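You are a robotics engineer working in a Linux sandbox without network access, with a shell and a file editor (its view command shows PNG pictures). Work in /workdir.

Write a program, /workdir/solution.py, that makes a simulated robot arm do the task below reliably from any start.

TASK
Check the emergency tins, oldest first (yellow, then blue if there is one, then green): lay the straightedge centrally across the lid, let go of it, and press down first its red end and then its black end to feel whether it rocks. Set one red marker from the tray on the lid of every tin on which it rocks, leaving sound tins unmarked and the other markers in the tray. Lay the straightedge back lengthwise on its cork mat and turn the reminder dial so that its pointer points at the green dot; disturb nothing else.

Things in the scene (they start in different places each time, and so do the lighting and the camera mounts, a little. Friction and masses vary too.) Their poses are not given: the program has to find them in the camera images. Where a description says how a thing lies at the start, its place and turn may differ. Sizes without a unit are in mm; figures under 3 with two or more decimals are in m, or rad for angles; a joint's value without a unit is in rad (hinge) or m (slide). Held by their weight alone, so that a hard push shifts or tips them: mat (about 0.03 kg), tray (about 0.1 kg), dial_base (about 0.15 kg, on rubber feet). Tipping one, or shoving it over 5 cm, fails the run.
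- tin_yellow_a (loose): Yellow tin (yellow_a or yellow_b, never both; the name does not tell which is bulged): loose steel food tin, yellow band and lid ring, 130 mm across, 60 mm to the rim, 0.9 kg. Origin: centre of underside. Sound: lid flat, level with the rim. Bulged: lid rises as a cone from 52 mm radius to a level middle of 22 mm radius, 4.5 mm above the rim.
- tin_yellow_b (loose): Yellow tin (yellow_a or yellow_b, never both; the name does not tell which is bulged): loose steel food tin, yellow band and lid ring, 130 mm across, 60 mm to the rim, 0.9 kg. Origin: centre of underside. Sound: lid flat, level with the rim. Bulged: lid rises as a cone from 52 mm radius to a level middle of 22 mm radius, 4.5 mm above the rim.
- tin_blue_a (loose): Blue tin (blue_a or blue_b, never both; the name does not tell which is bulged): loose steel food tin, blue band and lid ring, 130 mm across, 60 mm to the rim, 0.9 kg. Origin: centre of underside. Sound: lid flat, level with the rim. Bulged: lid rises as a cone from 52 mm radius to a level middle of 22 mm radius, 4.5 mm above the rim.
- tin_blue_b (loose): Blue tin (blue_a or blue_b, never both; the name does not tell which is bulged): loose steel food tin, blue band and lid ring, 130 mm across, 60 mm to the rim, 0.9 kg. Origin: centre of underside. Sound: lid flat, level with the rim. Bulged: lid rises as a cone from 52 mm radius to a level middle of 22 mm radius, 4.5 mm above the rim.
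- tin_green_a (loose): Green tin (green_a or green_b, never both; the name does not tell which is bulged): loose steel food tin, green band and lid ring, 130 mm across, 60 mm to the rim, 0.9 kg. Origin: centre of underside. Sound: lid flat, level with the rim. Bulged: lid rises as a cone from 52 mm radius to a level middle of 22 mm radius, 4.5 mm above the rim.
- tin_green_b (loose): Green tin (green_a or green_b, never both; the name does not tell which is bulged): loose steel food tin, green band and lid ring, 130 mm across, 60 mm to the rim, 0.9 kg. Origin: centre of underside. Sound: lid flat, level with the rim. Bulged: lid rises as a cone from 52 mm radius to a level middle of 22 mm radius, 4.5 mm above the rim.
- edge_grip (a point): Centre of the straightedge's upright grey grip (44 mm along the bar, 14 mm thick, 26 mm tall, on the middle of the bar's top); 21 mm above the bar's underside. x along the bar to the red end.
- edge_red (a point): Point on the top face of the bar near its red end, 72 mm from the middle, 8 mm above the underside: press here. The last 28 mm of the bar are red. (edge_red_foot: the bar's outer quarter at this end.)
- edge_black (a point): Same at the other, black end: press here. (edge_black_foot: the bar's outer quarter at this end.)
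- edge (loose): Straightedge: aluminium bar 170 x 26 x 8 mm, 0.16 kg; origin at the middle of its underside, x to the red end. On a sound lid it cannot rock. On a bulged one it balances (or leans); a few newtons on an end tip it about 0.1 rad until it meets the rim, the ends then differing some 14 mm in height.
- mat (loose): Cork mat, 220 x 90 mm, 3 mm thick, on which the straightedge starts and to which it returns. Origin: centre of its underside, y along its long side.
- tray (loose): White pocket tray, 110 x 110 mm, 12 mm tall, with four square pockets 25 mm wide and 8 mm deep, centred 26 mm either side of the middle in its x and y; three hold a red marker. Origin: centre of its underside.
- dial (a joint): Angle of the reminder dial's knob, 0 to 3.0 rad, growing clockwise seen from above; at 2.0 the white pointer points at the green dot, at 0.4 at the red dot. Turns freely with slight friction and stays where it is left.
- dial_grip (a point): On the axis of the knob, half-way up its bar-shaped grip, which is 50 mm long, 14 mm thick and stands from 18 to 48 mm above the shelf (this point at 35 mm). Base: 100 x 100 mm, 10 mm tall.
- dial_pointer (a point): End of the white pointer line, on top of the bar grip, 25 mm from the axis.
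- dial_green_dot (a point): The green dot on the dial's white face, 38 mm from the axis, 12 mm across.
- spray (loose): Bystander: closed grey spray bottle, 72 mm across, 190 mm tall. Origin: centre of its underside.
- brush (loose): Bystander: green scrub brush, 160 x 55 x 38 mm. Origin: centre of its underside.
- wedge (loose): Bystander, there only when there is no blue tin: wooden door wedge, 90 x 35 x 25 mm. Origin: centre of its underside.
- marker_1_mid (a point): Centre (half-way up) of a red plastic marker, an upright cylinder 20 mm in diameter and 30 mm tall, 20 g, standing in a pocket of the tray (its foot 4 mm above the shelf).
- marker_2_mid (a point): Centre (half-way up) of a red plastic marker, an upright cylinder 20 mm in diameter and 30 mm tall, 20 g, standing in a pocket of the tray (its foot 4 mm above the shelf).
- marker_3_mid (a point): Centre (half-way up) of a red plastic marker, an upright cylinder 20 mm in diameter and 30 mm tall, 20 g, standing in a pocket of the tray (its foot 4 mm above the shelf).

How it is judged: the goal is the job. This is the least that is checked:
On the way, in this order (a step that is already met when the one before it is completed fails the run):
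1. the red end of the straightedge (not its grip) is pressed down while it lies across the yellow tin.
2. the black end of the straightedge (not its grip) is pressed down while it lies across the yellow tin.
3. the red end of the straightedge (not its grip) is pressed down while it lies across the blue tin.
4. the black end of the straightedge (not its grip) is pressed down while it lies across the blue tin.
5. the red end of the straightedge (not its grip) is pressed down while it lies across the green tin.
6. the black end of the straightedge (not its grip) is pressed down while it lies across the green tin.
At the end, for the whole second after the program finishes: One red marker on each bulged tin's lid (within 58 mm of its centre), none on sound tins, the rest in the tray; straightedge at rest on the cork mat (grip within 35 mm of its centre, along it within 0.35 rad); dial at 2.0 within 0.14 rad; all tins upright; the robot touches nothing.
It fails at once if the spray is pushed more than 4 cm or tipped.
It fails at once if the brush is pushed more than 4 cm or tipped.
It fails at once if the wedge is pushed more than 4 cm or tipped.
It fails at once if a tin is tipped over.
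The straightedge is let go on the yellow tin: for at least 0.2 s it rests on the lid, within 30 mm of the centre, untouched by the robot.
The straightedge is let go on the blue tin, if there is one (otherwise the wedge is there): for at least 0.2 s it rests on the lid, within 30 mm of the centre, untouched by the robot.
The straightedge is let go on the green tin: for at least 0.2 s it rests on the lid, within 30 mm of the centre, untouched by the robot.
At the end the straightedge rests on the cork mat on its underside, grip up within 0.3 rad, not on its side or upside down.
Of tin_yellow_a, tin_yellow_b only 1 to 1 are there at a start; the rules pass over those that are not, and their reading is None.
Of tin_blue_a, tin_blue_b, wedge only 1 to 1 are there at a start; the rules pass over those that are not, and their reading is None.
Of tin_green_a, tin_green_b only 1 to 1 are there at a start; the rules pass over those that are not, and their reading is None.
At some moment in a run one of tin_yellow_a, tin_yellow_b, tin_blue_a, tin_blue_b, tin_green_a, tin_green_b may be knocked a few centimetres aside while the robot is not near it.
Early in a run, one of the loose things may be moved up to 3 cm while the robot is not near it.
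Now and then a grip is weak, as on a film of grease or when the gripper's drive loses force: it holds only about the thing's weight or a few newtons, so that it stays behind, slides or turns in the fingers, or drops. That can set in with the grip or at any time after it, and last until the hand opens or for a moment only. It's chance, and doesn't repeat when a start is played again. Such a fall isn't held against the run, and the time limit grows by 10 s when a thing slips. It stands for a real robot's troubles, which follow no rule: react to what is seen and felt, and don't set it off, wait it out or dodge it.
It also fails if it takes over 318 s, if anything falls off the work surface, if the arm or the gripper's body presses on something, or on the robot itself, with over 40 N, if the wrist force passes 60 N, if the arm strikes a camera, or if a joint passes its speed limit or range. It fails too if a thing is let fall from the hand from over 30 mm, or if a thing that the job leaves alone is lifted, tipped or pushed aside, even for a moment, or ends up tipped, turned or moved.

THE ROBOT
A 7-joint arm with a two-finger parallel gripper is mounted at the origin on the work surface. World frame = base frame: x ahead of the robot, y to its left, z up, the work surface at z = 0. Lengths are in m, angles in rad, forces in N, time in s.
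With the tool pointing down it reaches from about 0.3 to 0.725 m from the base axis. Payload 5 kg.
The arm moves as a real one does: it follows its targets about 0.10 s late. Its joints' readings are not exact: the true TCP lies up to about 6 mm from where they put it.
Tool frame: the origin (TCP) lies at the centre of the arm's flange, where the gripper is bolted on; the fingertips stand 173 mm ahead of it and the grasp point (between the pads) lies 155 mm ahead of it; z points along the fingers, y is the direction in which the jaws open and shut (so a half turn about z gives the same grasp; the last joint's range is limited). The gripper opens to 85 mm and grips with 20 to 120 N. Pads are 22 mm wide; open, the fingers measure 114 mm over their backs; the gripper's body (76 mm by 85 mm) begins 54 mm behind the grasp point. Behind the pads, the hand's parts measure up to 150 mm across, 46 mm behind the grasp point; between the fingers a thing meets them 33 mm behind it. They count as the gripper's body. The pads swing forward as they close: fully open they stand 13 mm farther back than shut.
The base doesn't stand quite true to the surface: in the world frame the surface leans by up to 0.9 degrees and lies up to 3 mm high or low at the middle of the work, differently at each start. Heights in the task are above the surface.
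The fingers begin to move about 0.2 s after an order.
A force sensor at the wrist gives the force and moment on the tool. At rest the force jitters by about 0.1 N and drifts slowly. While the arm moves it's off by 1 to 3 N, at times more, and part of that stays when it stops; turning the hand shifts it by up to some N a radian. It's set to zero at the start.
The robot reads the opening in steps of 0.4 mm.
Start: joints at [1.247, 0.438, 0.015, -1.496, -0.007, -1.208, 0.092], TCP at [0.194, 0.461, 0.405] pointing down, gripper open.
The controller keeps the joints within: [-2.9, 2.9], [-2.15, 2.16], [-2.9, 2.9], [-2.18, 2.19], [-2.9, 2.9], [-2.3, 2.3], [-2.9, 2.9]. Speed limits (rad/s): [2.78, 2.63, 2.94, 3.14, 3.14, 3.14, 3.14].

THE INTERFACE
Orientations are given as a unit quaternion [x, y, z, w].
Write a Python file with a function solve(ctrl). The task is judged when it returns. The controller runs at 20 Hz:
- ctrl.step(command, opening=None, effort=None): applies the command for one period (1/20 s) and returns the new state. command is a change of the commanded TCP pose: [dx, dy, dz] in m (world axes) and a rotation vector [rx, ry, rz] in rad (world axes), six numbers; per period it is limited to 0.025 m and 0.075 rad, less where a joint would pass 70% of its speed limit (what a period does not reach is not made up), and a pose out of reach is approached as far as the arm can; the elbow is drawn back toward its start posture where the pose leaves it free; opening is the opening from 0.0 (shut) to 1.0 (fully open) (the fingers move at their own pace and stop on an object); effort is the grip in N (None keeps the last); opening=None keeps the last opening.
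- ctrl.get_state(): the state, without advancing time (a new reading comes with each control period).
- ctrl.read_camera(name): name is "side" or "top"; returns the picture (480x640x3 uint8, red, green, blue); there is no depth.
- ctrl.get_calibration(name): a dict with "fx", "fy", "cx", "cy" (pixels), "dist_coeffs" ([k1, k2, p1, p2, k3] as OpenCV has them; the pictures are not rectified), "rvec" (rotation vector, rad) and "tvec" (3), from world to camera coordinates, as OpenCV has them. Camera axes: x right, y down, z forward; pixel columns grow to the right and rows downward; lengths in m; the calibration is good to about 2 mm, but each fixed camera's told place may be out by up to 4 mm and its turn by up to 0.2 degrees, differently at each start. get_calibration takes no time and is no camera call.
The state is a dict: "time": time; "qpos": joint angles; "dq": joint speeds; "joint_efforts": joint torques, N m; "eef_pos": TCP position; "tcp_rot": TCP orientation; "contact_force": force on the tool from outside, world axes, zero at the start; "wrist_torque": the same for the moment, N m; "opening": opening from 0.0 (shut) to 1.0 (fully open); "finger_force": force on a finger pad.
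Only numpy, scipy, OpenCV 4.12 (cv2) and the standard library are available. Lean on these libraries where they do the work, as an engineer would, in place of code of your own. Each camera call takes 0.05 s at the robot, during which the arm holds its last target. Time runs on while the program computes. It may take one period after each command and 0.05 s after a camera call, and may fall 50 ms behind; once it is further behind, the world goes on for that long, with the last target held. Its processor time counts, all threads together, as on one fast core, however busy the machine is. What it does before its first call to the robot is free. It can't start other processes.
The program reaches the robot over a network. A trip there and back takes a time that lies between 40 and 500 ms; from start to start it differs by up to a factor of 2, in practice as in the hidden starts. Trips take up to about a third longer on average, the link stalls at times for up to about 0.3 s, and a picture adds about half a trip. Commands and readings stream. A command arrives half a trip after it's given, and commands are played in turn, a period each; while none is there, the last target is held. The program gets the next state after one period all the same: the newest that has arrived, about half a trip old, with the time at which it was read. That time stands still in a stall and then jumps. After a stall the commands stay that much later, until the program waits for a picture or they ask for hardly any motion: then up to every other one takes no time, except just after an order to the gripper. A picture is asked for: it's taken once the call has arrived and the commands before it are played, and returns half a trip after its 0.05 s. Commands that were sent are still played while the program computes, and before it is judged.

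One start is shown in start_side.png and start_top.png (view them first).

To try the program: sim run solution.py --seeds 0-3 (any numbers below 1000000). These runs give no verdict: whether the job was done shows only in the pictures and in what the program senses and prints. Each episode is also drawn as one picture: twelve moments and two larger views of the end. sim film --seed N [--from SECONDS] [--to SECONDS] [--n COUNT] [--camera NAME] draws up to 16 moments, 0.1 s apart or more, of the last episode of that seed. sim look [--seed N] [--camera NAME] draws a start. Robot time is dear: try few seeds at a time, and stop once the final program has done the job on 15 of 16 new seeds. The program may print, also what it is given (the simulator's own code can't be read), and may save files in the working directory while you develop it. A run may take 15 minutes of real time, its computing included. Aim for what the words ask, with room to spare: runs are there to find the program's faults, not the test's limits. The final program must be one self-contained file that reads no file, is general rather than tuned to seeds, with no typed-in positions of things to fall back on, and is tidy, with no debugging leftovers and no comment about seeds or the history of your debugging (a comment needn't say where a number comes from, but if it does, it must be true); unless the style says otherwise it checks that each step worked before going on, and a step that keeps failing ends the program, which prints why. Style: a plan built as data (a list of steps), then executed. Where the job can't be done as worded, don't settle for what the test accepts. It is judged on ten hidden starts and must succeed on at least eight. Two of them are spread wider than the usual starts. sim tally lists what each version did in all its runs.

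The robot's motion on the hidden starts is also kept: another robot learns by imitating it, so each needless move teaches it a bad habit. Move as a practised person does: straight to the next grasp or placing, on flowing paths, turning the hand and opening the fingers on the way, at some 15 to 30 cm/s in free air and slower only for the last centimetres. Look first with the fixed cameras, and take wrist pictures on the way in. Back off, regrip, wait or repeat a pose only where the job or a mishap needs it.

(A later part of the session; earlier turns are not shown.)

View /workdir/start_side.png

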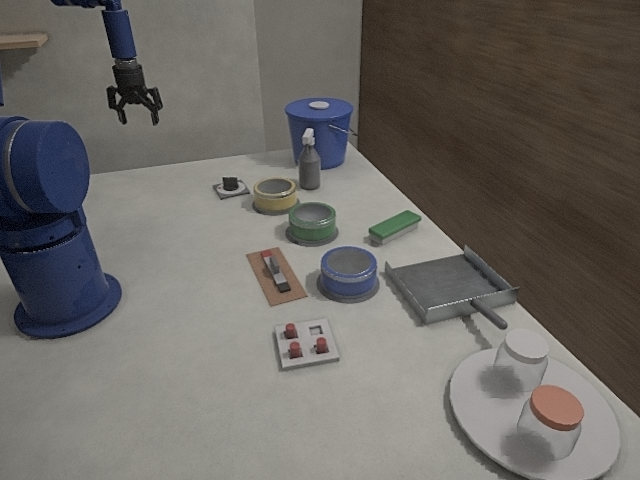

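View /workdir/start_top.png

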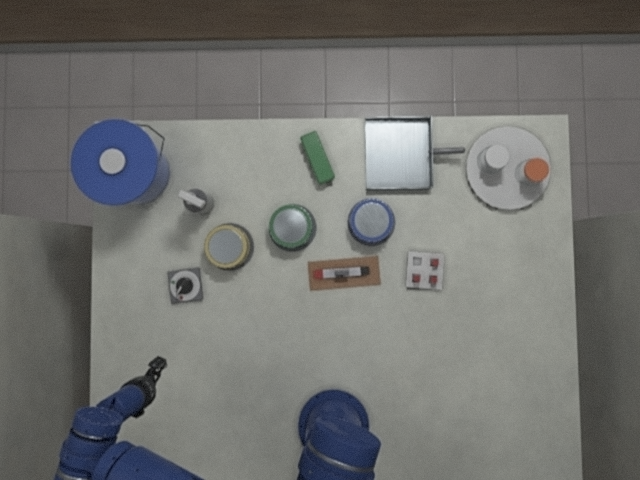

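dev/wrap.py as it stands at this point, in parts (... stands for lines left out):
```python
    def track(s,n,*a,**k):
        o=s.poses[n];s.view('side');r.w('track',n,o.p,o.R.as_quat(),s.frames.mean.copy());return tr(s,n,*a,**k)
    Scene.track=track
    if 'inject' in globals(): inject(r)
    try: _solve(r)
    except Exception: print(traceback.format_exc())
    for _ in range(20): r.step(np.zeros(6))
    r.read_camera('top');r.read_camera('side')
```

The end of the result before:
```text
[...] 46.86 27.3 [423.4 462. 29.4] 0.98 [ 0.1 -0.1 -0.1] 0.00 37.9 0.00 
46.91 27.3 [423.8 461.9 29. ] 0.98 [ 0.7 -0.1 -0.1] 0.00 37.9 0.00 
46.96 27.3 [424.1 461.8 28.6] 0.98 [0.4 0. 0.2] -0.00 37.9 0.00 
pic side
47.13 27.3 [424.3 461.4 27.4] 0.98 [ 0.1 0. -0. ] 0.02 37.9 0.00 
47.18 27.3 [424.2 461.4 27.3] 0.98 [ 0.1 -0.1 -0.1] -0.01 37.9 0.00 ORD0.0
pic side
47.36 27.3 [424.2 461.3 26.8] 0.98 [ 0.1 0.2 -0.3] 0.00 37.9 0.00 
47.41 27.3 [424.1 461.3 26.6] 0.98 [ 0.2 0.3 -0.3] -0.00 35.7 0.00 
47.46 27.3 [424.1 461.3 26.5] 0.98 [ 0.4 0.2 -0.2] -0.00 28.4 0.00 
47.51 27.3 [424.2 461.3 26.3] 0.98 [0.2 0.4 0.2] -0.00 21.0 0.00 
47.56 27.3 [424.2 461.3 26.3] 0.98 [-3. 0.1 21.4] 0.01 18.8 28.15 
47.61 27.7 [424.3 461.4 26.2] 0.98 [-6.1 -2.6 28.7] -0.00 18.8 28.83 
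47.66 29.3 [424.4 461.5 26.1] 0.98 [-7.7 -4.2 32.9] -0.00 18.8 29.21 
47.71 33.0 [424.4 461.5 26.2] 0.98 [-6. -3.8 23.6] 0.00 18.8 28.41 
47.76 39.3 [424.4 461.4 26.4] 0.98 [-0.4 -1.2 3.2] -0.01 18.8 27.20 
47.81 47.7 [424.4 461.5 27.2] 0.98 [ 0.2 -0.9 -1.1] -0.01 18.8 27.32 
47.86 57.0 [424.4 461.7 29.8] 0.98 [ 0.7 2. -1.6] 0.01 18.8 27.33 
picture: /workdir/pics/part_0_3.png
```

```bash
cd /workdir/dev; python3 - <<'E'
from ed import *
F='../solution.py'
sub(F,'''        self.mean = np.zeros(len(self.cov))
''','''        self.mean = np.zeros(len(self.cov))
        self.mean[len(shared + side) + 2] = 0.004      # the hand tends to be lower than it reads
''','''    def saw_thing(''','''    def height_doubt(self, p, q=None):
        """Standard deviation of the surface's height at p, or of its rise from q to p."""
        row = self._bases(p)[1][2] - (0 if q is None else self._bases(q)[1][2])
        return np.sqrt(row @ self.cov @ row)

    def saw_thing(''',
'''MAT = [''','''GRIP = [Part(box((-0.022, 0.022), (-0.007, 0.007), (BAR_THICKNESS, GRIP_TOP)), "slate", 1)]
MAT = [''','UP = np.array([0.0, 0.0, 1.0])','ALONG, ACROSS, UP = np.eye(3)','R.apply([1.0, 0.0, 0.0])','R.apply(ALONG)',
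'edge.R.apply([0.071, 0, 0])','edge.R.apply(RED_END)','MAT_THICKNESS = 0.003','RED_END = np.array([0.071, 0.0, BAR_THICKNESS / 2])\nMAT_THICKNESS, TRAY_HEIGHT = 0.003, 0.012',
'''def find_markers(''','''def find_fallen_edge(side, top, red_patches):
    """Tries each red patch as the end of a straightedge that lies flat, on its side, or leans on a tin."""
    rests = [(z, 0, 0) for z in (0.005, 0.066)] + [(z, 0, roll) for z in (0.014, 0.075) for roll in (-1.75, 1.75)]
    rests += [rest for pitch in (0.2, 0.42, 0.65) for rest in ((0.01, pitch, 0), (0.01 + 0.142 * np.sin(pitch), -pitch, 0))]
    trials = []
    for patch, (z, pitch, roll), yaw in product(red_patches, rests, np.arange(0, 2 * np.pi, 0.12)):
        R = Rotation.from_euler("xyz", [roll, pitch, yaw])
        red_end = top.camera.back_project(top.camera.project(patch), z)
        trials.append(fit([side, top], EDGE + GRIP, Pose(red_end - R.apply(RED_END), R), 0.004, rounds=1))

    def refine(found):
        for pivot in (UP, ACROSS, UP):
            found = fit([side, top], EDGE + GRIP, found.pose, 0.004, 0.1, np.eye(3), found.pose.R.apply(pivot), 2)
        return found

    return best(refine(found) for found in sorted(trials, key=lambda f: -f.score)[:5])


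def find_fallen_marker(side, top, red_patches, support):
    """Tries each red patch as a marker that stands or lies at the height `support(place)`."""
    lying = Rotation.from_rotvec(np.pi / 2 * ACROSS)
    rests = ((MARKER_HEIGHT / 2, turn(0), 0), (MARKER_RADIUS, lying, np.pi / 2))
    return best(fit([side, top], MARKER, Pose(top.camera.back_project(top.camera.project(patch), support(patch) + z), R),
                    0.008, swing) for patch, (z, R, swing) in product(red_patches, rests))


def find_markers(''')
t=open(F).read();t=t[:t.index('# ---------------------------------------------------------------- moving')]
open(F,'w').write(t+'''# ---------------------------------------------------------------- moving

PERIOD = 0.05
TRAVEL, LIFT, APPROACH, SETTLE = 0.28, 0.20, 0.14, 0.04      # m/s
SET_DOWN_CREEP, PRESS_CREEP = 0.008, 0.011                   # m/s
TURN_RATE = 1.2                                              # rad/s
MAX_LEAD = 0.28           # s by which the target may run ahead of the hand while feeling for contact
TOUCH_FORCE, PRESS_FORCE, BUMP_FORCE, GRIP_FORCE = 3.0, 7.0, 14.0, 26.0
WRIST_RANGE = 2.5         # of the hand's yaw, either side of the arm's plane
REACH = 0.72
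FLIP = Rotation.from_rotvec(np.pi * ALONG)

Leg = namedtuple("Leg", "p speed R gap", defaults=(None, None))    # the gap is ordered as the leg begins
Obstacle = namedtuple("Obstacle", "p radius top")


class Arm:
    """Moves the hand frame: origin between the fingertips, z up along the hand, y across the jaws."""

    def __init__(self, ctrl):
        self.ctrl = ctrl
        self.state = ctrl.get_state()
        self.target = self.pose
        self.fresh = True          # False while the link stalls
        self.held_width = None     # of the thing in the fingers
        self.taken_at = None       # the hand's pose when it gripped
        self.slipped = False       # whether this grip has been weak, so that the thing may hang lower
        self.pad_touches = []      # heights at which the pads have felt something since they last rose clear

    @property
    def pose(self):
        R = Rotation.from_quat(self.state["tcp_rot"]) * FLIP
        return Pose(self.state["eef_pos"] - R.apply(FINGER_LENGTH * UP), R)

    @property
    def gap(self):
        return self.state["opening"] * FULL_GAP

    @property
    def upward_force(self):
        return self.state["contact_force"][2]

    @property
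    def pad_force(self):
        return self.state["finger_force"]

    def step(self, pose=None, gap=None):
        old, new = self.target, pose or self.target
        shift = new.p - old.p + FINGER_LENGTH * (new.R.apply(UP) - old.R.apply(UP))
        state = self.ctrl.step(np.append(shift, (new.R * old.R.inv()).as_rotvec()),
                               opening=None if gap is None else gap / FULL_GAP,
                               effort=None if gap is None else GRIP_FORCE)
        self.fresh = state["time"] > self.state["time"]
        self.state, self.target = state, new
        if self.pad_force > 0.03:
            self.pad_touches.append(self.pose.p[2])
        elif self.pad_touches and self.pose.p[2] > self.pad_touches[-1] + 0.001:
            self.pad_touches.clear()
        if self.held_width:
            self.watch_grip()

    def watch_grip(self):
        if self.gap < self.held_width - 0.007:
            self.held_width = None
            raise Mishap("it slipped out of the fingers")
        if self.pad_force < GRIP_FORCE / 2 and not self.slipped:
            self.slipped = True
            raise Mishap("the grip went weak")

    def step_to_height(self, z, gap=None):
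        self.step(Pose(at_height(self.target.p, z), self.target.R), gap)

    def wait(self, until, seconds):
        """Holds still, but yields upward if the hand bears down hard."""
        for _ in range(round(seconds / PERIOD)):
            if until():
                return True
            self.step_to_height(self.target.p[2] + 0.0003 * (self.fresh and self.upward_force > BUMP_FORCE))
        return until()

    def settle(self):
        self.wait(lambda: np.linalg.norm(self.pose.p - self.target.p) < 0.003, 0.6)

    def follow(self, legs):
        """Runs through the legs in one motion, with the corners and changes of speed rounded off."""
        times, points, turns, orders = [0.0], [self.target.p], [self.target.R], []
        for leg in legs:
            R = turns[-1] if leg.R is None else leg.R
            if leg.gap is not None:
                orders.append((times[-1], leg.gap))
            swing = np.linalg.norm(R.apply(UP) - turns[-1].apply(UP))
            times.append(times[-1] + max(np.linalg.norm(leg.p - points[-1]) / leg.speed,
                                         ((R * turns[-1].inv()).magnitude() + 1.5 * swing) / TURN_RATE, 1e-3))
            points.append(leg.p)
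            turns.append(R)
        window = np.hanning(9)[1:-1]
        clock = np.clip(np.arange(-2, times[-1] / PERIOD + 4) * PERIOD, 0, times[-1])
        quats = Slerp(times, Rotation.concatenate(turns))(clock).as_quat()
        quats[1:] *= np.cumprod(np.sign(np.sum(quats[1:] * quats[:-1], axis=1)))[:, None]
        path = np.column_stack([np.interp(clock, times, axis) for axis in np.transpose(points)] + [quats])
        path = convolve1d(path, window / window.sum(), axis=0, mode="nearest")
        start, least_force = self.pose.p, np.inf
        for time, row in zip(clock, path):
            gap = orders.pop(0)[1] if orders and time >= orders[0][0] else None
            self.step(Pose(row[:3], Rotation.from_quat(row[3:])), gap)
            force = np.linalg.norm(self.state["contact_force"])
            least_force = min(least_force, force)
            if force > least_force + BUMP_FORCE and np.linalg.norm(self.pose.p - start) > 0.003:
                self.recoil()
                raise Mishap("the hand bumped into something")

    def recoil(self):
        """Takes the target straight back to just above where the hand is."""
        start, goal = self.target, self.pose.p + 0.005 * UP
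        for p in np.linspace(start.p, goal, int(np.linalg.norm(goal - start.p) / 0.015) + 2)[1:]:
            self.step(Pose(p, start.R))

    def feel_down(self, speed, lowest, firm=TOUCH_FORCE):
        """Creeps down to a firm contact; returns the force that the wrist read before it."""
        speed *= min(1.0, (np.hypot(*self.pose.p[:2]) / 0.62) ** 2)      # the arm is stiffer near its base
        readings = []
        for _ in range(round(15 / PERIOD)):
            z, height = self.target.p[2], self.pose.p[2]
            free = np.median(readings[-20:]) if len(readings) > 2 else TOUCH_FORCE
            if self.upward_force - free > firm:
                return min(free, np.median(readings or [0]))
            if height < lowest:
                break
            if self.fresh:
                readings.append(self.upward_force)
                z = np.clip(height - speed * MAX_LEAD, z - speed * PERIOD, z - 0.3 * speed * PERIOD)
            self.step_to_height(z)
        self.recoil()
        raise Mishap("no contact where it was expected")

    def set_down(self, lowest):
        """Lowers the held thing until it rests and lets go; returns where the fingertips were."""
        self.feel_down(SET_DOWN_CREEP, lowest, PRESS_FORCE if self.slipped else TOUCH_FORCE)
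        rest = self.pose.p
        self.release(rest[2] + 0.0015)
        return rest

    def press(self, lowest):
        """Presses with the fingertips; returns where they stopped and how far the thing gave way."""
        free = self.feel_down(PRESS_CREEP, lowest)
        stop = self.pose.p
        give = np.ptp(self.pad_touches[:-1] or [0])
        self.step_to_height(stop[2] + 0.0002)
        pressed = 0
        for _ in range(round(3 / PERIOD)):
            force = self.upward_force - free
            pressed += self.fresh and force > 0.6 * PRESS_FORCE
            if pressed >= 5:
                return stop, give
            ease = np.clip(1.5e-5 * (force - PRESS_FORCE), -1e-4, 2e-4)
            self.step_to_height(self.target.p[2] + ease * self.fresh)
        raise Mishap("the press met no firm stop")

    def close(self):
        """Orders the fingers shut, and rises by what the pads swing forward."""
        self.taken_at = self.target
        self.step_to_height(self.target.p[2] + 0.001, gap=0.0)

    def await_grip(self, width):
        """Waits for the closing fingers, and checks that they hold a thing this wide."""
        self.step()
        self.wait(lambda: self.pad_force > 0.75 * GRIP_FORCE and self.gap < width + 0.004
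                  or self.gap < width - 0.007, 0.9)
        if abs(self.gap - width) > 0.004:
            raise Mishap(f"the fingers closed to {self.gap * 1000:.0f} mm, not {width * 1000:.0f} mm")
        if self.pad_force < GRIP_FORCE / 2:
            raise Mishap("the grip is weak")
        self.held_width, self.slipped = width, False

    def release(self, z=None):
        gap = max(OPEN_GAP, (self.held_width or 0) + 0.018)
        self.held_width = None
        self.step_to_height(self.target.p[2] if z is None else z, gap)
        if not self.wait(lambda: self.gap > gap - 0.006, 2.0):
            raise Mishap("the fingers did not open")
        self.pad_touches.clear()


def route(start, goal, obstacles, radius, hang):
    """Corner points of the most direct way from start to goal for a hand with its load.

    These reach `radius` sideways and `hang` below the fingertips.  The way leads round tall
    obstacles and arches over the others.
    """
    track = [start, goal]
    for tall in (o for o in obstacles if o.top > 0.15):
        nearest = min(np.linspace(start, goal, 30), key=lambda p: apart(p, tall.p))
        berth = min(tall.radius + 0.10, apart(start, tall.p), apart(goal, tall.p))
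        if apart(nearest, tall.p) < berth - 0.003:
            track.insert(1, at_height(tall.p, nearest[2]) + (berth + 0.01) * unit(at_height(nearest - tall.p, 0)))
    corners = []
    for a, b in zip(track, track[1:]):
        line = np.linspace(a, b, 30)
        for low in (o for o in obstacles if o.top <= 0.15):
            over = apart(line.T, low.p) < low.radius + radius + 0.015
            line[over, 2] = np.maximum(line[over, 2], low.top + hang + 0.022)
        i = 0
        corners.append(line[0])
        while i < len(line) - 1:
            slopes = (line[i + 1:, 2] - line[i, 2]) / np.arange(1, len(line) - i)
            i += 1 + np.flatnonzero(slopes > slopes.max() - 1e-9)[-1]
            corners.append(line[i])
    return corners


def clearance(points, obstacles):
    """Least horizontal gap between the points and the obstacles that reach up to them."""
    return min(np.min(apart(points.T, o.p) - o.radius, where=points[:, 2] < o.top + 0.004, initial=1.0)
               for o in obstacles)


# ---------------------------------------------------------------- the scene

class Scene:
    """What the cameras know: where each thing lies, in the map frame."""

    def __init__(self, ctrl):
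        self.ctrl = ctrl
        self.cameras = {name: Camera(ctrl.get_calibration(name)) for name in ("top", "side")}
        self.frames = Registration(self.cameras["side"].place)
        self.cameras["side"].from_map = self.frames.to_side
        self.models = dict(TIN, mat=MAT, edge=EDGE, dial=DIAL, spray=SPRAY)
        self.poses = {}
        self.stock = []        # the markers in the tray, relative to it
        self.marked = set()
        self.pictures = {}

    @property
    def tins(self):
        return [colour for colour in TIN_ORDER if colour in self.poses]

    def look(self):
        """Forgets the last pictures; new ones are taken as they are needed."""
        self.pictures = {}

    def view(self, name):
        if name not in self.pictures:
            self.pictures[name] = View(self.cameras[name], self.ctrl.read_camera(name))
        return self.pictures[name]

    def views(self):
        return [self.view("side"), self.view("top")]

    def accept(self, name, found, least):
        if found.score < least:
            raise Mishap(f"cannot see: {name}")
        self.poses[name] = found.pose

    def survey(self):
        """Finds everything while the arm is out of the way, and lines up the two cameras."""
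        self.look()
        side, top = self.views()
        for colour in TIN_ORDER:
            tin = find_tin(top, colour)
            if colour != "blue" or tin.score > 0.4:
                self.accept(colour, tin, 0.3)
        self.accept("mat", find_mat(top), 0.3)
        self.accept("edge", find_edge_on_mat([top], self.poses["mat"]), 0.3)
        self.accept("dial", find_dial(top), 0.25)
        markers = np.array([f.pose.p for f in find_markers(top, self.poses["edge"])])
        if len(markers) < 3:
            raise Mishap("cannot see: markers")
        self.poses["tray"] = level_pose(cv2.minEnclosingCircle(markers[:, :2].astype(np.float32))[0], 0)
        self.restock(list(markers - self.poses["tray"].p))
        for name in self.tins + ["mat", "edge", "dial", "tray"]:
            pose = self.poses[name]
            seen = fit([side], self.models[name], pose, 0.016, axes=self.frames.across_sight(pose.p))
            if seen.score > 0.4:
                self.frames.saw_thing(pose.p, seen.pose.p)
        self.accept("spray", find_spray([side, top]), 0.1)
        self.accept("knob", find_pointer([top], self.poses["dial"]), 0.1)

    def restock(self, stock):
        self.stock = stock
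        self.models["tray"] = [part._replace(corners=part.corners + p) for p in stock for part in POCKETED_MARKER]

    def stock_places(self):
        tray = self.poses["tray"]
        return [tray.p + tray.R.apply(p) for p in self.stock]

    def track(self, name):
        """Follows a thing that may have been moved; returns how far it went."""
        model, old = self.models[name], self.poses[name]
        seen = fit([self.view("side")], model, old, 0.04, rounds=2)
        if seen.score > 0.3 and apart(seen.pose.p, old.p) < 0.005:
            return 0.0
        reach, swing = (0.11, 0) if name in TIN_ORDER else (0.04, 0 if name == "spray" else 0.3)
        seen = fit(self.views(), model, old, reach, swing)
        if seen.score < max(0.2, fit(self.views(), model, old, 0, rounds=1).score + 0.06):
            return 0.0
        self.poses[name] = seen.pose
        print(f"{name}: moved by {apart(seen.pose.p, old.p) * 1000:.0f} mm")
        return apart(seen.pose.p, old.p)

    def sight_hand(self, hand):
        """Refines the registration from where the side camera sees the open hand."""
        p = self.frames.to_map(hand.p)
        seen = fit([self.view("side")], OPEN_HAND, Pose(p, hand.R), 0.016, axes=self.frames.across_sight(p))
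        if seen.score > 0.22:
            self.frames.saw_hand(p, seen.pose.p)

    def still_there(self, name, model, reach, swing):
        """Whether the side camera sees a thing plainly at about its last place, which is then updated."""
        seen = fit([self.view("side")], model, self.poses[name], 0.02, swing)
        if seen.score < 0.4 or apart(seen.pose.p, self.poses[name].p) > reach:
            return False
        if swing:
            self.poses[name] = seen.pose
        return True

    def stray_red_patches(self, *known):
        """Red patches in the top view other than the stock, the set markers, the dial's dot and `known`."""
        dial = self.poses["dial"]
        known = [(p, 0.016) for p in [*known, *self.stock_places(), dial.p + dial.R.apply(RED_DOT)]]
        known += [(at_height(self.poses[colour].p, TIN_HEIGHT), 0.03) for colour in self.marked]
        top, z = self.view("top"), TIN_HEIGHT
        known = [(top.camera.back_project(top.camera.project(p), z), radius) for p, radius in known]
        return [patch for patch, _ in top.blobs("red", z, 6) if np.hypot(*patch[:2]) < REACH + 0.08
                and all(apart(patch, p) > radius for p, radius in known)][:3]

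    def support(self, p):
        """Height of what lies under a place, which is given as the top camera sees it at lid height."""
        if any(apart(p, self.poses[colour].p) < TIN_RADIUS for colour in self.tins):
            return TIN_HEIGHT + BULGE / 2
        p = self.cameras["top"].back_project(self.cameras["top"].project(p), TRAY_HEIGHT)
        return TRAY_HEIGHT if apart(p, self.poses["tray"].p) < 0.06 else MAT_THICKNESS / 2

    def search_edge(self):
        self.accept("edge", find_fallen_edge(*self.views(), self.stray_red_patches()), 0.2)

    def search_marker(self):
        edge = self.poses["edge"]
        patches = self.stray_red_patches(edge.p + edge.R.apply(RED_END))
        self.accept("marker", find_fallen_marker(*self.views(), patches, self.support), 0.25)

    def marker_on(self, colour):
        """Whether a marker is seen on a tin's lid."""
        lid = level_pose(self.poses[colour].p, TIN_HEIGHT + BULGE + MARKER_HEIGHT / 2)
        sightings = (fit([self.view(name)], MARKER, lid, 0.032, rounds=2) for name in ("side", "top"))
        return any(found.score > 0.35 for found in sightings)

    def place(self, name, z):
        """The robot's coordinates of the point above a thing's origin that is z over the surface."""
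        return self.frames.to_robot(at_height(self.poses[name].p, z))

    def obstacles(self, without=None):
        """Upright cylinders in the robot's frame."""
        sizes = {colour: (TIN_RADIUS, TIN_HEIGHT + BULGE) for colour in self.tins}
        sizes.update(spray=(SPRAY_RADIUS, SPRAY_HEIGHT), dial=(0.03, KNOB_TOP))
        things = [(self.poses[name].p, *size) for name, size in sizes.items() if name != without]
        things += [(self.poses[colour].p, 0.02, TIN_HEIGHT + BULGE + MARKER_HEIGHT) for colour in self.marked]
        things += [(p, MARKER_RADIUS, POCKET_FLOOR + MARKER_HEIGHT) for p in self.stock_places()]
        tops = [(self.frames.to_robot(at_height(p, top)), radius) for p, radius, top in things]
        return [Obstacle(p, radius, p[2]) for p, radius in tops]


# ---------------------------------------------------------------- the job

EDGE_HOLD = 0.016        # fingertips above the straightedge's underside
MARKER_HOLD = 0.014      # fingertips above a marker's foot
KNOB_HOLD = 0.038        # fingertips above the surface as the turn begins
KNOB_GAP, KNOB_PLAY = 0.015, 0.05      # loose jaws, and the angle by which the knob then trails them
SLIDE = 0.018            # how far a thing can slide down in the fingers and still be held
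LEAN = 0.7               # of the hand, to either side, when it stands a fallen thing up
PRESS_POINT = {"red": 0.072, "black": -0.072}
ROCKING_GIVE = 0.0025    # both ends together
ATTEMPTS = 8


def upright(pose):
    return pose.R.apply(UP)[2] > 0.6


class Job:
    """The steps of the plan.  Each starts from wherever the hand is, so that it can be tried again."""

    def __init__(self, ctrl):
        self.scene = Scene(ctrl)
        self.frames = self.scene.frames
        self.arm = Arm(ctrl)
        self.edge = None         # the straightedge's pose for the robot, while the hand knows it by touch
        self.edge_turn = None    # its orientation in the hand
        self.astray = set()      # things that have been handled but not yet put in their place
        self.presses = {}        # (colour, end) -> (where the fingertips stopped, how far the end gave way)

    def survey(self):
        self.scene.survey()

    # -- choosing and making moves

    def choose(self, turns, place, points=HAND_POINTS, without=None, sweep=0.0, broadside=0.0):
        """The orientation at `place` that needs the least turning and keeps `points` clear and in reach.

        The hand is to turn on by `sweep` there; `broadside` asks for its x axis across the side view.
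        """
        now, obstacles = self.arm.target, self.scene.obstacles(without)
        sight = unit(at_height(place - self.frames.eye, 0))
        wrist_now = wrap(heading(now.R) - bearing(now.p)) + bearing(now.p) - bearing(place)

        def cost(R):
            swept = np.vstack([place + (turn(angle) * R).apply(points) for angle in {0, sweep / 2, sweep}])
            change = wrap(heading(R) - heading(now.R))
            wrist = max(abs(wrist_now + change), abs(wrist_now + change + sweep))
            stretch = max(np.hypot(*swept[:, :2].T).max() - 0.06, np.hypot(*(place + 0.3 * R.apply(UP))[:2]))
            return (abs(change) + 100 * max(0, 0.015 - clearance(swept, obstacles))
                    + 3 * max(0, broadside - abs(R.apply(ACROSS) @ sight))
                    + 30 * max(0, wrist - WRIST_RANGE) + 50 * max(0, stretch - REACH))

        return min(turns, key=cost)

    def any_level_turn(self):
        return [turn(heading(self.arm.target.R) + change) for change in np.arange(-1.6, 1.61, 0.1)]

    def way_to(self, goal, R, drop, gap=None, radius=0.04, hang=0.0, lift=0.035):
        """Legs that lift off, cross over while turning the hand, and come down on goal from `drop` above."""
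        start = self.arm.target
        if apart(start.p, goal) < 0.008:
            corners = [start.p, at_height(goal, min(start.p[2], goal[2] + drop))]
        else:
            corners = route(start.p + lift * UP, goal + drop * UP, self.scene.obstacles(), radius, hang)
        run = np.cumsum(np.linalg.norm(np.diff(corners, axis=0), axis=1) + 1e-6)
        turns = Slerp([0, run[-1]], Rotation.concatenate([start.R, R]))(run)
        slow_from = np.clip(corners[-1][2], goal[2], goal[2] + 0.008)
        return ([Leg(corners[0], LIFT, gap=gap)] + [Leg(p, TRAVEL, r) for p, r in zip(corners[1:], turns)]
                + [Leg(at_height(goal, slow_from), APPROACH), Leg(goal, SETTLE)])

    def grip(self, width, destination):
        """Closes the fingers and meanwhile looks whether things on the way or its end have moved."""
        self.arm.close()
        self.scene.look()
        for name in {*self.scene.tins, "spray", destination}:
            self.scene.track(name)
        self.arm.await_grip(width)

    def look_at_hand(self):
        self.scene.look()
        self.scene.view("side")
        self.arm.step()
        self.scene.sight_hand(self.arm.pose)

    def deliver(self, name, height, R, **load):
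        """Sets the held thing down on `name`, fingertips at about `height`; returns where they were."""
        arm = self.arm
        hold = self.scene.place(name, height)
        margin = 0.0025 + 2 * self.frames.height_doubt(hold, arm.taken_at.p) + SLIDE * arm.slipped
        load["hang"] += SLIDE * arm.slipped
        arm.follow(self.way_to(hold + margin * UP, R, 0.02, **load))
        self.scene.look()
        if self.scene.track(name) > 0.008:
            raise Mishap("its place was moved meanwhile")
        rest = arm.set_down(hold[2] - 0.02)
        self.look_at_hand()
        return at_height(rest, min(rest[2], hold[2] + margin - SLIDE * arm.slipped))

    # -- recovering from slips and drops

    def ease_weak_grip(self, destination):
        """Puts a thing that has slipped back for a fresh grip, unless its destination is the nearer."""
        arm, source = self.arm, self.arm.taken_at
        here = arm.target.p
        if arm.slipped and apart(here, source.p) < apart(here, self.scene.poses[destination].p):
            above = at_height(source.p, min(here[2], source.p[2] + SLIDE + 0.003))
            arm.follow(self.way_to(above, source.R, 0.015, radius=0.086, hang=EDGE_HOLD + SLIDE, lift=0.0))
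            arm.set_down(source.p[2] - 0.01)

    def stand_back(self):
        """Draws the hand up and toward the base, out of both cameras' way, and looks afresh."""
        hand = self.arm.target
        back = at_height(0.32 * unit(at_height(hand.p, 0)), 0.2)
        if np.hypot(*hand.p[:2]) < 0.52:
            back = turn(0.75 if bearing(hand.p) > -0.3 else -0.75).apply(back)
        R = turn(heading(hand.R) + bearing(back) - bearing(hand.p))
        self.arm.follow([Leg(at_height(hand.p, max(hand.p[2], 0.14)), LIFT), Leg(back, TRAVEL, R)])
        self.scene.look()
        for colour in self.scene.tins:
            self.scene.track(colour)

    def find_again(self, name, search, *close_look):
        """Finds a thing that the hand has lost: where it was taken from if possible, else anywhere."""
        self.arm.release()
        self.scene.look()
        if not (upright(self.scene.poses[name]) and self.scene.still_there(name, *close_look)):
            self.stand_back()
            search()

    def stand_up(self, middle, width, top_ends):
        """Stands up a thing that lies on its side, by gripping it with a leaning hand and leaning over.

        `middle` is the map point to be gripped; the end that is to come on top points along one
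        of the yaws `top_ends`.
        """
        arm, middle = self.arm, self.frames.to_robot(middle)
        lean = Rotation.from_rotvec(LEAN * ACROSS)
        R = self.choose([turn(yaw) * lean for yaw in top_ends], middle)
        hold = middle + 0.001 * UP
        arm.follow(self.way_to(hold, R, 0.05, gap=width + 0.024))
        arm.close()
        arm.await_grip(width)
        R = self.choose([turn(heading(R) + change) * lean.inv() for change in np.arange(-2, 2.1, 0.25)], middle)
        arm.follow([Leg(hold + 0.03 * UP, APPROACH), Leg(hold + 0.035 * UP, APPROACH, R),
                    Leg(hold + 0.016 * UP, SETTLE)])
        arm.set_down(hold[2] - 0.01)
        arm.follow([Leg(arm.target.p + 0.05 * R.apply(UP), APPROACH)])

    # -- the straightedge

    def take_edge(self, destination):
        if self.edge is None:
            self.reach_for_edge()
        else:
            hold = self.edge.p + EDGE_HOLD * UP
            clear = at_height(self.arm.target.p, hold[2] + 0.003)
            self.arm.follow([Leg(clear, 0.05), Leg(clear + (hold - clear) / 3, 0.1, gap=OPEN_GAP),
                             Leg(hold, APPROACH)])
        self.edge_turn = turn(0 if abs(heading(self.arm.target.R.inv() * self.edge.R)) < np.pi / 2 else np.pi)
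        self.edge = None
        self.astray.add("edge")
        self.grip(GRIP_WIDTH, destination)

    def reach_for_edge(self):
        """Comes down on the straightedge by sight."""
        scene, arm = self.scene, self.arm
        if "edge" in self.astray:
            self.find_again("edge", scene.search_edge, EDGE, 0.012, 0.2)
            seen = scene.poses["edge"]
            if not upright(seen):
                self.stand_up(seen.p + seen.R.apply(0.022 * UP), GRIP_LENGTH, [bearing(seen.R.apply(UP))])
                raise Mishap("it lay on its side and has been stood up")

        def grasp():
            pose = scene.poses["edge"]
            place = self.frames.to_robot(pose.p + pose.R.apply(EDGE_HOLD * UP))
            return place, self.choose([pose.R, pose.R * turn(np.pi)], place)

        hold, R = grasp()
        if "edge" not in self.astray:
            arm.follow(self.way_to(hold + 0.04 * UP, R, 0.0, OPEN_GAP, lift=0.0))
            arm.settle()
            self.look_at_hand()
            scene.track("edge")
            hold, R = grasp()
            arm.follow([Leg(hold + 0.03 * UP, 0.1, R), Leg(hold + 0.008 * UP, 0.1), Leg(hold, SETTLE)])
        else:
            arm.follow(self.way_to(hold, R, 0.04, OPEN_GAP, lift=0.015))
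        self.edge = Pose(hold - EDGE_HOLD * UP, scene.poses["edge"].R)

    def lay_edge(self, name):
        """Lays the straightedge on a tin or the mat, lets go, and checks that it lies in the middle."""
        scene = self.scene
        if self.arm.held_width:
            self.ease_weak_grip(name)
        if self.arm.held_width != GRIP_WIDTH:
            self.take_edge(name)
        if name == "mat":
            height, mat = MAT_THICKNESS + EDGE_HOLD, scene.poses[name].R
            R = self.choose([mat, mat * turn(np.pi)], scene.place(name, height))
        else:
            height = TIN_HEIGHT + BULGE + EDGE_HOLD
            points = np.vstack([HAND_POINTS, box((-0.085, 0.085), (-0.013, 0, 0.013), (-0.024,))]
                               + [HAND_POINTS + [x, 0, -0.012] for x in PRESS_POINT.values()])
            R = self.choose(self.any_level_turn(), scene.place(name, height), points, name, broadside=0.7)
        rest = self.deliver(name, height, R, radius=0.086, hang=EDGE_HOLD, lift=0.025)
        if name == "mat" and not self.arm.slipped:
            self.frames.touched(rest, height)
        pose = Pose(self.frames.to_map(rest - EDGE_HOLD * UP), R * self.edge_turn)
        seen = fit([scene.view("side")], EDGE, pose, 0.03, axes=pose.R.apply([ALONG]))
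        if seen.score > 0.3:
            pose = seen.pose
        scene.poses["edge"] = pose
        self.edge = Pose(self.frames.to_robot(pose.p), pose.R)
        if apart(pose.p, scene.poses[name].p) > (0.022 if name == "mat" else 0.013):
            raise Mishap("it lies off the middle")

    def press_end(self, colour, end):
        """Presses one end down with the shut fingers and notes how far it gives way."""
        if self.edge is None:
            self.lay_edge(colour)
            if end == "black":
                self.press_end(colour, "red")
        edge, self.edge = self.edge, None
        spot = edge.p + edge.R.apply([PRESS_POINT[end], 0, BAR_THICKNESS])
        hand = self.arm.target.p
        doubt = self.frames.height_doubt(spot)
        if end == "red":
            hover = 0.003 if self.presses else BAR_THICKNESS
            legs = [Leg(at_height((hand + spot) / 2, spot[2] + 0.012), APPROACH),
                    Leg(spot + 0.012 * UP, 0.1, gap=0.0), Leg(spot + hover * UP, 0.03)]
        else:
            over_grip = edge.p[2] + GRIP_TOP + 0.012
            legs = [Leg(at_height(hand, spot[2] + 0.014), 0.08),
                    Leg(at_height(hand + 0.15 * (spot - hand), over_grip), LIFT),
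                    Leg(at_height(hand + 0.85 * (spot - hand), over_grip), 0.24),
                    Leg(spot + 0.012 * UP, APPROACH), Leg(spot + 0.0035 * UP, SETTLE)]
        self.arm.follow(legs)
        stop, give = self.arm.press(spot[2] - 0.025)
        if abs(self.frames.to_map(stop)[2] - TIN_HEIGHT - BAR_THICKNESS) > 0.004 + 3 * doubt:
            raise Mishap("the fingers did not stop at the height of the bar")
        print(f"{colour} tin, {end} end: gave way {give * 1000:.1f} mm")
        self.presses[colour, end] = stop, give
        self.frames.touched(stop, TIN_HEIGHT + BAR_THICKNESS)
        if end == "red":
            top = stop[2] + min(give, BULGE)
        else:
            top = np.mean([self.presses[colour, e][0][2] for e in PRESS_POINT]) + BULGE * self.rocks(colour)
        self.edge = Pose(at_height(edge.p, top - BAR_THICKNESS), edge.R)
        self.scene.poses["edge"] = Pose(self.frames.to_map(self.edge.p), edge.R)

    def rocks(self, colour):
        return sum(self.presses[colour, end][1] for end in PRESS_POINT) > ROCKING_GIVE

    # -- the markers

    def take_marker(self, colour):
        scene = self.scene
        if "marker" in self.astray:
            self.find_again("marker", scene.search_marker, POCKETED_MARKER, 0.007, 0)
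            seen = scene.poses["marker"]
            if not upright(seen):
                axis = bearing(seen.R.apply(UP))
                self.stand_up(seen.p, 2 * MARKER_RADIUS, [axis, axis + np.pi])
                raise Mishap("it lay on its side and has been stood up")
        else:
            scene.track("tray")
            places = scene.stock_places()
            index = np.argmin([apart(p, self.arm.target.p) + apart(p, scene.poses[colour].p) for p in places])
            scene.poses["marker"] = Pose(places[index], turn(0))
            scene.restock(scene.stock[:index] + scene.stock[index + 1:])
            self.astray.add("marker")
        hold = self.frames.to_robot(scene.poses["marker"].p + (MARKER_HOLD - MARKER_HEIGHT / 2) * UP)
        self.arm.follow(self.way_to(hold, self.choose(self.any_level_turn(), hold), 0.04, OPEN_GAP))
        self.grip(2 * MARKER_RADIUS, colour)

    def mark_if_bulged(self, colour):
        if not self.rocks(colour):
            return
        if self.arm.held_width:
            self.ease_weak_grip(colour)
        if not self.arm.held_width:
            self.take_marker(colour)
        height = TIN_HEIGHT + BULGE + MARKER_HOLD
        R = self.choose(self.any_level_turn(), self.scene.place(colour, height), without=colour)
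        self.deliver(colour, height, R, hang=MARKER_HOLD, lift=0.045)
        self.astray.discard("marker")
        self.scene.marked.add(colour)

    def check_marker(self, colour):
        """Makes sure that a bulged tin still carries its marker."""
        scene = self.scene
        if colour in scene.marked:
            scene.track(colour)
            if scene.marker_on(colour):
                return
            self.stand_back()
            if scene.marker_on(colour):
                return
            scene.marked.remove(colour)
            self.astray.add("marker")
        if self.rocks(colour):
            self.mark_if_bulged(colour)
            self.withdraw()
            raise Mishap("the marker had to be set again")

    # -- the dial

    def set_dial(self):
        """Turns the knob between loose jaws, sinking all the while so as not to lift the light base."""
        scene, arm = self.scene, self.arm
        if "knob" in self.astray:
            arm.release()
            self.stand_back()
            scene.accept("dial", find_dial(scene.view("top")), 0.25)
            scene.accept("knob", find_pointer([scene.view("top")], scene.poses["dial"]), 0.1)
        sweep = wrap(heading(scene.poses["dial"].R) - heading(scene.poses["knob"].R))
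        scene.track("dial")
        self.astray.add("knob")
        green, hold = heading(scene.poses["dial"].R), scene.place("dial", KNOB_HOLD)
        pointer = green - sweep
        R = self.choose([turn(pointer), turn(pointer + np.pi)], hold, without="dial", sweep=sweep)
        in_hand = turn(-pointer) * R
        legs = self.way_to(hold, R, 0.035, OPEN_GAP) + [
            Leg(hold - 0.0015 * UP, 0.005, gap=KNOB_GAP),
            Leg(hold - 0.0075 * UP, 0.012, turn(np.clip(sweep, -0.3, 0.3)) * R)]
        for sunk in (0.012, 0.0145, 0.016):
            play = KNOB_PLAY * np.sign(wrap(green - pointer))
            arm.follow(legs + [Leg(hold - sunk * UP, 0.005, turn(green + play) * in_hand)])
            if arm.gap > KNOB_GAP + 0.002:
                raise Mishap("the jaws did not stay shut on the knob")
            scene.look()
            scene.accept("dial", fit(scene.views(), DIAL, scene.poses["dial"], 0.012, 0.6), 0.12)
            legs, pointer, green = [], green, heading(scene.poses["dial"].R)
            print("dial err", round(wrap(green - pointer), 3), round(arm.pad_force, 2)) #DEV
            if abs(wrap(green - pointer)) < 0.06:
                break
        else:
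            raise Mishap("the dial's base keeps turning with the knob")
        arm.release(arm.pose.p[2])
        self.withdraw()
        seen = find_pointer(scene.views(), scene.poses["dial"])
        if seen.score > fit(scene.views(), KNOB, scene.poses["dial"], 0.002, 0.2).score + 0.1:
            raise Mishap("the pointer is not at the green dot")

    def withdraw(self):
        self.arm.follow([Leg(self.arm.target.p + 0.12 * UP, LIFT)])
        self.scene.look()


def make_plan(tins):
    plan = []
    for colour in tins:
        plan += [(Job.lay_edge, colour), (Job.press_end, colour, "red"), (Job.press_end, colour, "black")]
    plan += [(Job.lay_edge, "mat")]
    plan += [(Job.mark_if_bulged, colour) for colour in tins]
    plan += [(Job.set_dial,)]
    plan += [(Job.check_marker, colour) for colour in tins]
    return plan


def execute(job, plan):
    """Runs the steps in turn; returns False as soon as one keeps failing."""
    for action, *arguments in plan:
        title = " ".join([action.__name__, *arguments])
        for _ in range(ATTEMPTS):
            try:
                action(job, *arguments)
                break
            except Mishap as mishap:
                print(f"{title}: {mishap}")
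        else:
            print(f"Giving up: '{title}' failed {ATTEMPTS} times.")
            return False
    return True


def solve(ctrl):
    cv2.setNumThreads(1)
    job = Job(ctrl)
    if execute(job, [(Job.survey,)]) and execute(job, make_plan(job.scene.tins)):
        print("Done. Marked:", ", ".join(sorted(job.scene.marked)) or "none")
''')
sub(F,'''def heading(R):
    x = R.apply(ALONG)
    return np.arctan2(x[1], x[0])
''','''def bearing(v):
    return np.arctan2(v[1], v[0])


def heading(R):
    return bearing(R.apply(ALONG))
''','BAR_THICKNESS, GRIP_TOP = 0.008, 0.034','BAR_THICKNESS, GRIP_LENGTH, GRIP_TOP = 0.008, 0.044, 0.034',
'KNOB_TOP = 0.048','KNOB_TOP = 0.048\nRED_DOT = np.array([0.038 * np.cos(1.6), 0.038 * np.sin(1.6), 0.011])',
'Part(turn(1.6).apply(cylinder(0.006, (0.011,), 0.038)), "red", 3)','Part(RED_DOT + cylinder(0.006, (0,)), "red", 3)',
'axes @ (seen - p), 0.001)','axes @ (seen - p), np.array([0.001, 0.002]))')
sub('wrap.py',"    r.read_camera('top');r.read_camera('side')\n","""    r.read_camera('top');r.read_camera('side')
    a=Arm(r);h=a.target;b=turn(np.sign(h.p[1])*1.3).apply([.42,0,.25]);a.follow([Leg(at_height(h.p,.22),.3),Leg(b,.35,turn(heading(h.R)+bearing(b)-bearing(h.p)))]);a.settle()
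    sc=Scene(r);top=sc.view('top');m=find_mat(top).pose;e=find_edge_on_mat([top],m);d=find_dial(top).pose;k=find_pointer([top],d).pose
    o='END edge %.2f off %.0f ang %.2f | dial ptr %.2f hand %.2f base moved %s %.2f |'%(e.score,apart(e.pose.p,m.p)*1e3,wrap(2*(heading(e.pose.R)-heading(m.R)))/2,wrap(heading(k.R)-heading(d.R)),wrap(2*(heading(h.R)+.05-heading(d.R)))/2,(d.p-P0['dial'].p)[:2]*1e3,wrap(heading(d.R)-heading(P0['dial'].R)))
    for c in TIN_ORDER:
        f=find_tin(top,c)
        if f.score>.4: o+=' %s(%.0f)%s'%(c[0],apart(f.pose.p,P0[c].p)*1e3,''.join(str((p-f.pose.p)[:2]*1e3) for p,_ in top.blobs('red',.08,6) if apart(p,f.pose.p)<.065))
    print(o,'tray',sum(apart(p,P0['tray'].p)<.075 for p,_ in top.blobs('red',.02,6)))
""","    if 'inject'","""    sv=Scene.survey;P0={}
    def survey(s): sv(s);P0.update(s.poses)
    Scene.survey=survey
    if 'inject'""")
E
python3 run.py 3-10 | grep -v drawn; python3 st.py 3 4 5 6 7 8 9 10
```

```text
seed 3: ran (68.23 s, 0.61 s of it while the program computed) {'wrist_N': 27.01, 'joint_speed': 0.41}
    11.9 yellow tin, red end: gave way 0.0 mm / 0.0 mm
    22.2 blue tin, red end: gave way 4.0 mm / 4.9 mm
    32.4 green tin, red end: gave way 4.3 mm / 4.3 mm
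    44.2 green: moved by 70 mm
    60.6 dial err -0.078 1.59
    61.7 dial err -0.022 1.34
    63.3 Done. Marked: blue, green
    66.6 END edge 0.70 off 4 ang 0.02 | dial ptr 0.04 hand 0.04 base moved [-2.2 -1.8] -0.12 | y(0) b(0)[2.2 1.1] g(69)[0.1 3.4] tray 1
seed 4: ran (50.39 s, 0.53 s of it while the program computed) {'wrist_N': 24.17, 'joint_speed': 0.37}
    11.4 yellow tin, red end: gave way 4.4 mm / 4.1 mm
    22.6 green tin, red end: gave way 0.0 mm / 0.0 mm
    41.5 dial err -0.111 1.76
    42.6 dial err -0.089 1.13
    43.6 dial err -0.011 1.51
    45.2 Done. Marked: yellow
    48.8 END edge 0.79 off 4 ang 0.01 | dial ptr 0.02 hand 0.03 base moved [-6.2 -5.8] -0.23 | y(1)[ 1.4 -0.1] g(1) tray 2
seed 5: ran (70.22 s, 0.61 s of it while the program computed) {'wrist_N': 37.76, 'joint_speed': 0.34}
    11.5 yellow tin, red end: gave way 4.2 mm / 4.0 mm
    22.4 blue tin, red end: gave way 0.0 mm / 0.0 mm
    32.4 green tin, red end: gave way 4.5 mm / 4.4 mm
    44.6 mark_if_bulged yellow: the grip went weak
    44.9 mark_if_bulged yellow: it slipped out of the fingers
    64.0 dial err -0.044 1.6
    65.6 green: moved by 52 mm
    65.6 Done. Marked: green, yellow
    68.6 END edge 0.83 off 6 ang 0.00 | dial ptr 0.07 hand 0.04 base moved [-3.6 -2.2] -0.04 | y(0)[ 0.9 -1.4] b(0) g(52)[-1.5 10.6] tray 1
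seed 6: ran (48.12 s, 0.55 s of it while the program computed) {'wrist_N': 20.0, 'joint_speed': 0.35}
    11.4 yellow tin, red end: gave way 0.0 mm / 0.0 mm
    22.0 green tin, red end: gave way 4.4 mm / 3.8 mm
    26.2 yellow: moved by 60 mm
    41.1 dial err -0.022 1.67
    42.7 Done. Marked: green
    46.5 END edge 0.69 off 6 ang 0.00 | dial ptr 0.04 hand 0.03 base moved [-2.2 -3.1] -0.03 | y(60) g(1)[ 2.  -1.2] tray 2
seed 7: ran (63.19 s, 0.54 s of it while the program computed) {'wrist_N': 29.59, 'joint_speed': 0.34}
    10.9 yellow tin, red end: gave way 0.0 mm / 0.0 mm
    24.9 blue tin, red end: gave way 4.0 mm / 4.9 mm
    36.3 green tin, red end: gave way 0.0 mm / 0.0 mm
    40.1 blue: moved by 52 mm
    56.6 dial err -0.056 2.07
    58.3 Done. Marked: blue
    61.5 END edge 0.75 off 5 ang 0.00 | dial ptr 0.06 hand 0.07 base moved [ 0.4 -6.2] -0.07 | y(0) b(53)[-2.9 -2.9] g(0) tray 2
seed 8: ran (67.73 s, 0.41 s of it while the program computed) {'wrist_N': 25.78, 'joint_speed': 0.6}
    11.3 yellow tin, red end: gave way 0.0 mm / 0.0 mm
    21.2 blue tin, red end: gave way 0.0 mm / 0.0 mm
    24.5 lay_edge green: the hand bumped into something
    25.6 green: moved by 71 mm
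    29.7 lay_edge green: it lies off the middle
    30.9 lay_edge green: the grip went weak
    41.4 green tin, red end: gave way 4.4 mm / 3.8 mm
    61.2 dial err -0.056 1.58
    62.8 Done. Marked: green
    66.2 END edge 0.78 off 8 ang 0.00 | dial ptr 0.06 hand 0.08 base moved [-2.2 -6.7] -0.08 | y(0) b(0) g(71)[3.6 1.3] tray 2
seed 9: ran (67.88 s, 0.5 s of it while the program computed) {'wrist_N': 27.42, 'joint_speed': 0.36}
    11.2 yellow tin, red end: gave way 4.2 mm / 4.1 mm
    21.9 blue tin, red end: gave way 5.2 mm / 3.1 mm
    33.4 green tin, red end: gave way 0.0 mm / 0.0 mm
    41.6 tray: moved by 9 mm
    44.1 green: moved by 63 mm
    61.2 dial err -0.044 1.6
    62.8 Done. Marked: blue, yellow
    66.2 END edge 0.83 off 2 ang 0.00 | dial ptr 0.06 hand 0.04 base moved [-3.6 -2.2] -0.04 | y(0)[1.  1.8] b(1)[1.5 0.5] g(63) tray 1
seed 10: ran (49.79 s, 0.43 s of it while the program computed) {'wrist_N': 37.28, 'joint_speed': 0.32}
    5.1 lay_edge yellow: the grip went weak
    5.4 lay_edge yellow: it slipped out of the fingers
    13.6 yellow tin, red end: gave way 0.0 mm / 0.0 mm
    24.3 green tin, red end: gave way 4.0 mm / 4.0 mm
    28.6 yellow: moved by 42 mm
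    43.6 dial err -0.056 1.69
    45.2 Done. Marked: green
    48.3 END edge 0.76 off 1 ang 0.00 | dial ptr 0.04 hand 0.07 base moved [-1.8 -2.2] -0.07 | y(43) g(1)[ 1.7 -1.2] tray 2
8 run

3 F [(44.77, 31)]
   2:[-0.0, -1.3] 8:[-0.9, 2.2] 11:[-1.1] 14:[0.9] 19:[0.9, -1.3] 22:[-0.5] 25:[-0.5] 29:[-0.0, -0.9] 32:[1.8] 35:[0.6] 41:[0.0, 0.0] 41:[-0.5] 49:[0.9, -2.2] 55:[-1.3, -2.7]
4 F []
   3:[-2.2, 1.3] 8:[0.9, -1.3] 11:[3.7] 14:[0.5] 20:[-0.0, -2.7] 22:[1.1] 25:[0.0] 30:[-0.4, -0.4] 30:[0.9] 37:[0.9, 0.0]
5 F [(40.95, 28), (41.0, 30), (41.05, 33), (44.45, 28), (44.5, 39)]
   3:[-0.9, 1.3] 8:[0.0, -0.9] 11:[-0.5] 14:[0.9] 20:[0.4, -1.8] 22:[0.7] 25:[0.1] 29:[0.4, 1.3] 32:[0.7] 35:[-0.0] 41:[-0.0, 1.3] 41:[-0.3] 51:[0.9, 0.4] 58:[0.4, 0.4]
6 F []
   3:[-2.2, -0.9] 9:[1.8, -2.7] 11:[-0.2] 13:[1.1] 19:[1.3, 3.1] 22:[-0.4] 24:[0.5] 30:[-0.0, 0.9] 30:[1.5] 36:[0.4, 0.0]
7 F [(44.51, 28), (44.56, 29), (44.61, 29)]
   3:[-3.1, -0.0] 8:[-0.0, 0.4] 10:[4.0] 14:[0.7] 21:[0.4, 1.8] 24:[-2.7] 28:[-0.6] 33:[0.9, 3.1] 36:[0.4] 38:[1.0] 45:[0.0, 0.0] 45:[0.6] 51:[-0.0, -0.4]
8 F []
   3:[-0.0, 0.9] 8:[1.3, 0.0] 11:[2.3] 13:[0.5] 18:[0.9, 1.3] 21:[0.0] 23:[0.4] 29:[0.0, -3.6] 38:[-0.9, -3.1] 41:[-0.6] 44:[0.7] 49:[0.0, 1.3] 49:[0.2] 57:[1.8, -1.8]
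9 F [(35.77, 27), (35.82, 26), (35.87, 26), (35.92, 27), (35.97, 26), (36.02, 26), (36.07, 27), (36.12, 27), (36.17, 27), (36.22, 26)]
   3:[1.3, 1.3] 8:[-0.0, 1.3] 11:[1.1] 14:[0.8] 19:[0.4, -0.9] 21:[-0.0] 24:[1.8] 31:[-0.9, -1.8] 33:[1.1] 35:[0.0] 41:[-0.0, 1.3] 41:[1.1] 48:[0.0, 0.0] 56:[-0.0, -1.3]
10 F [(32.43, 28), (32.48, 32), (32.53, 34), (32.58, 35)]
   3:[-1.3, 1.3] 11:[0.0, 1.3] 13:[2.6] 16:[0.3] 21:[1.3, -2.7] 24:[0.1] 27:[-0.7] 33:[-0.4, 0.4] 33:[0.9] 39:[1.3, 0.9]
```

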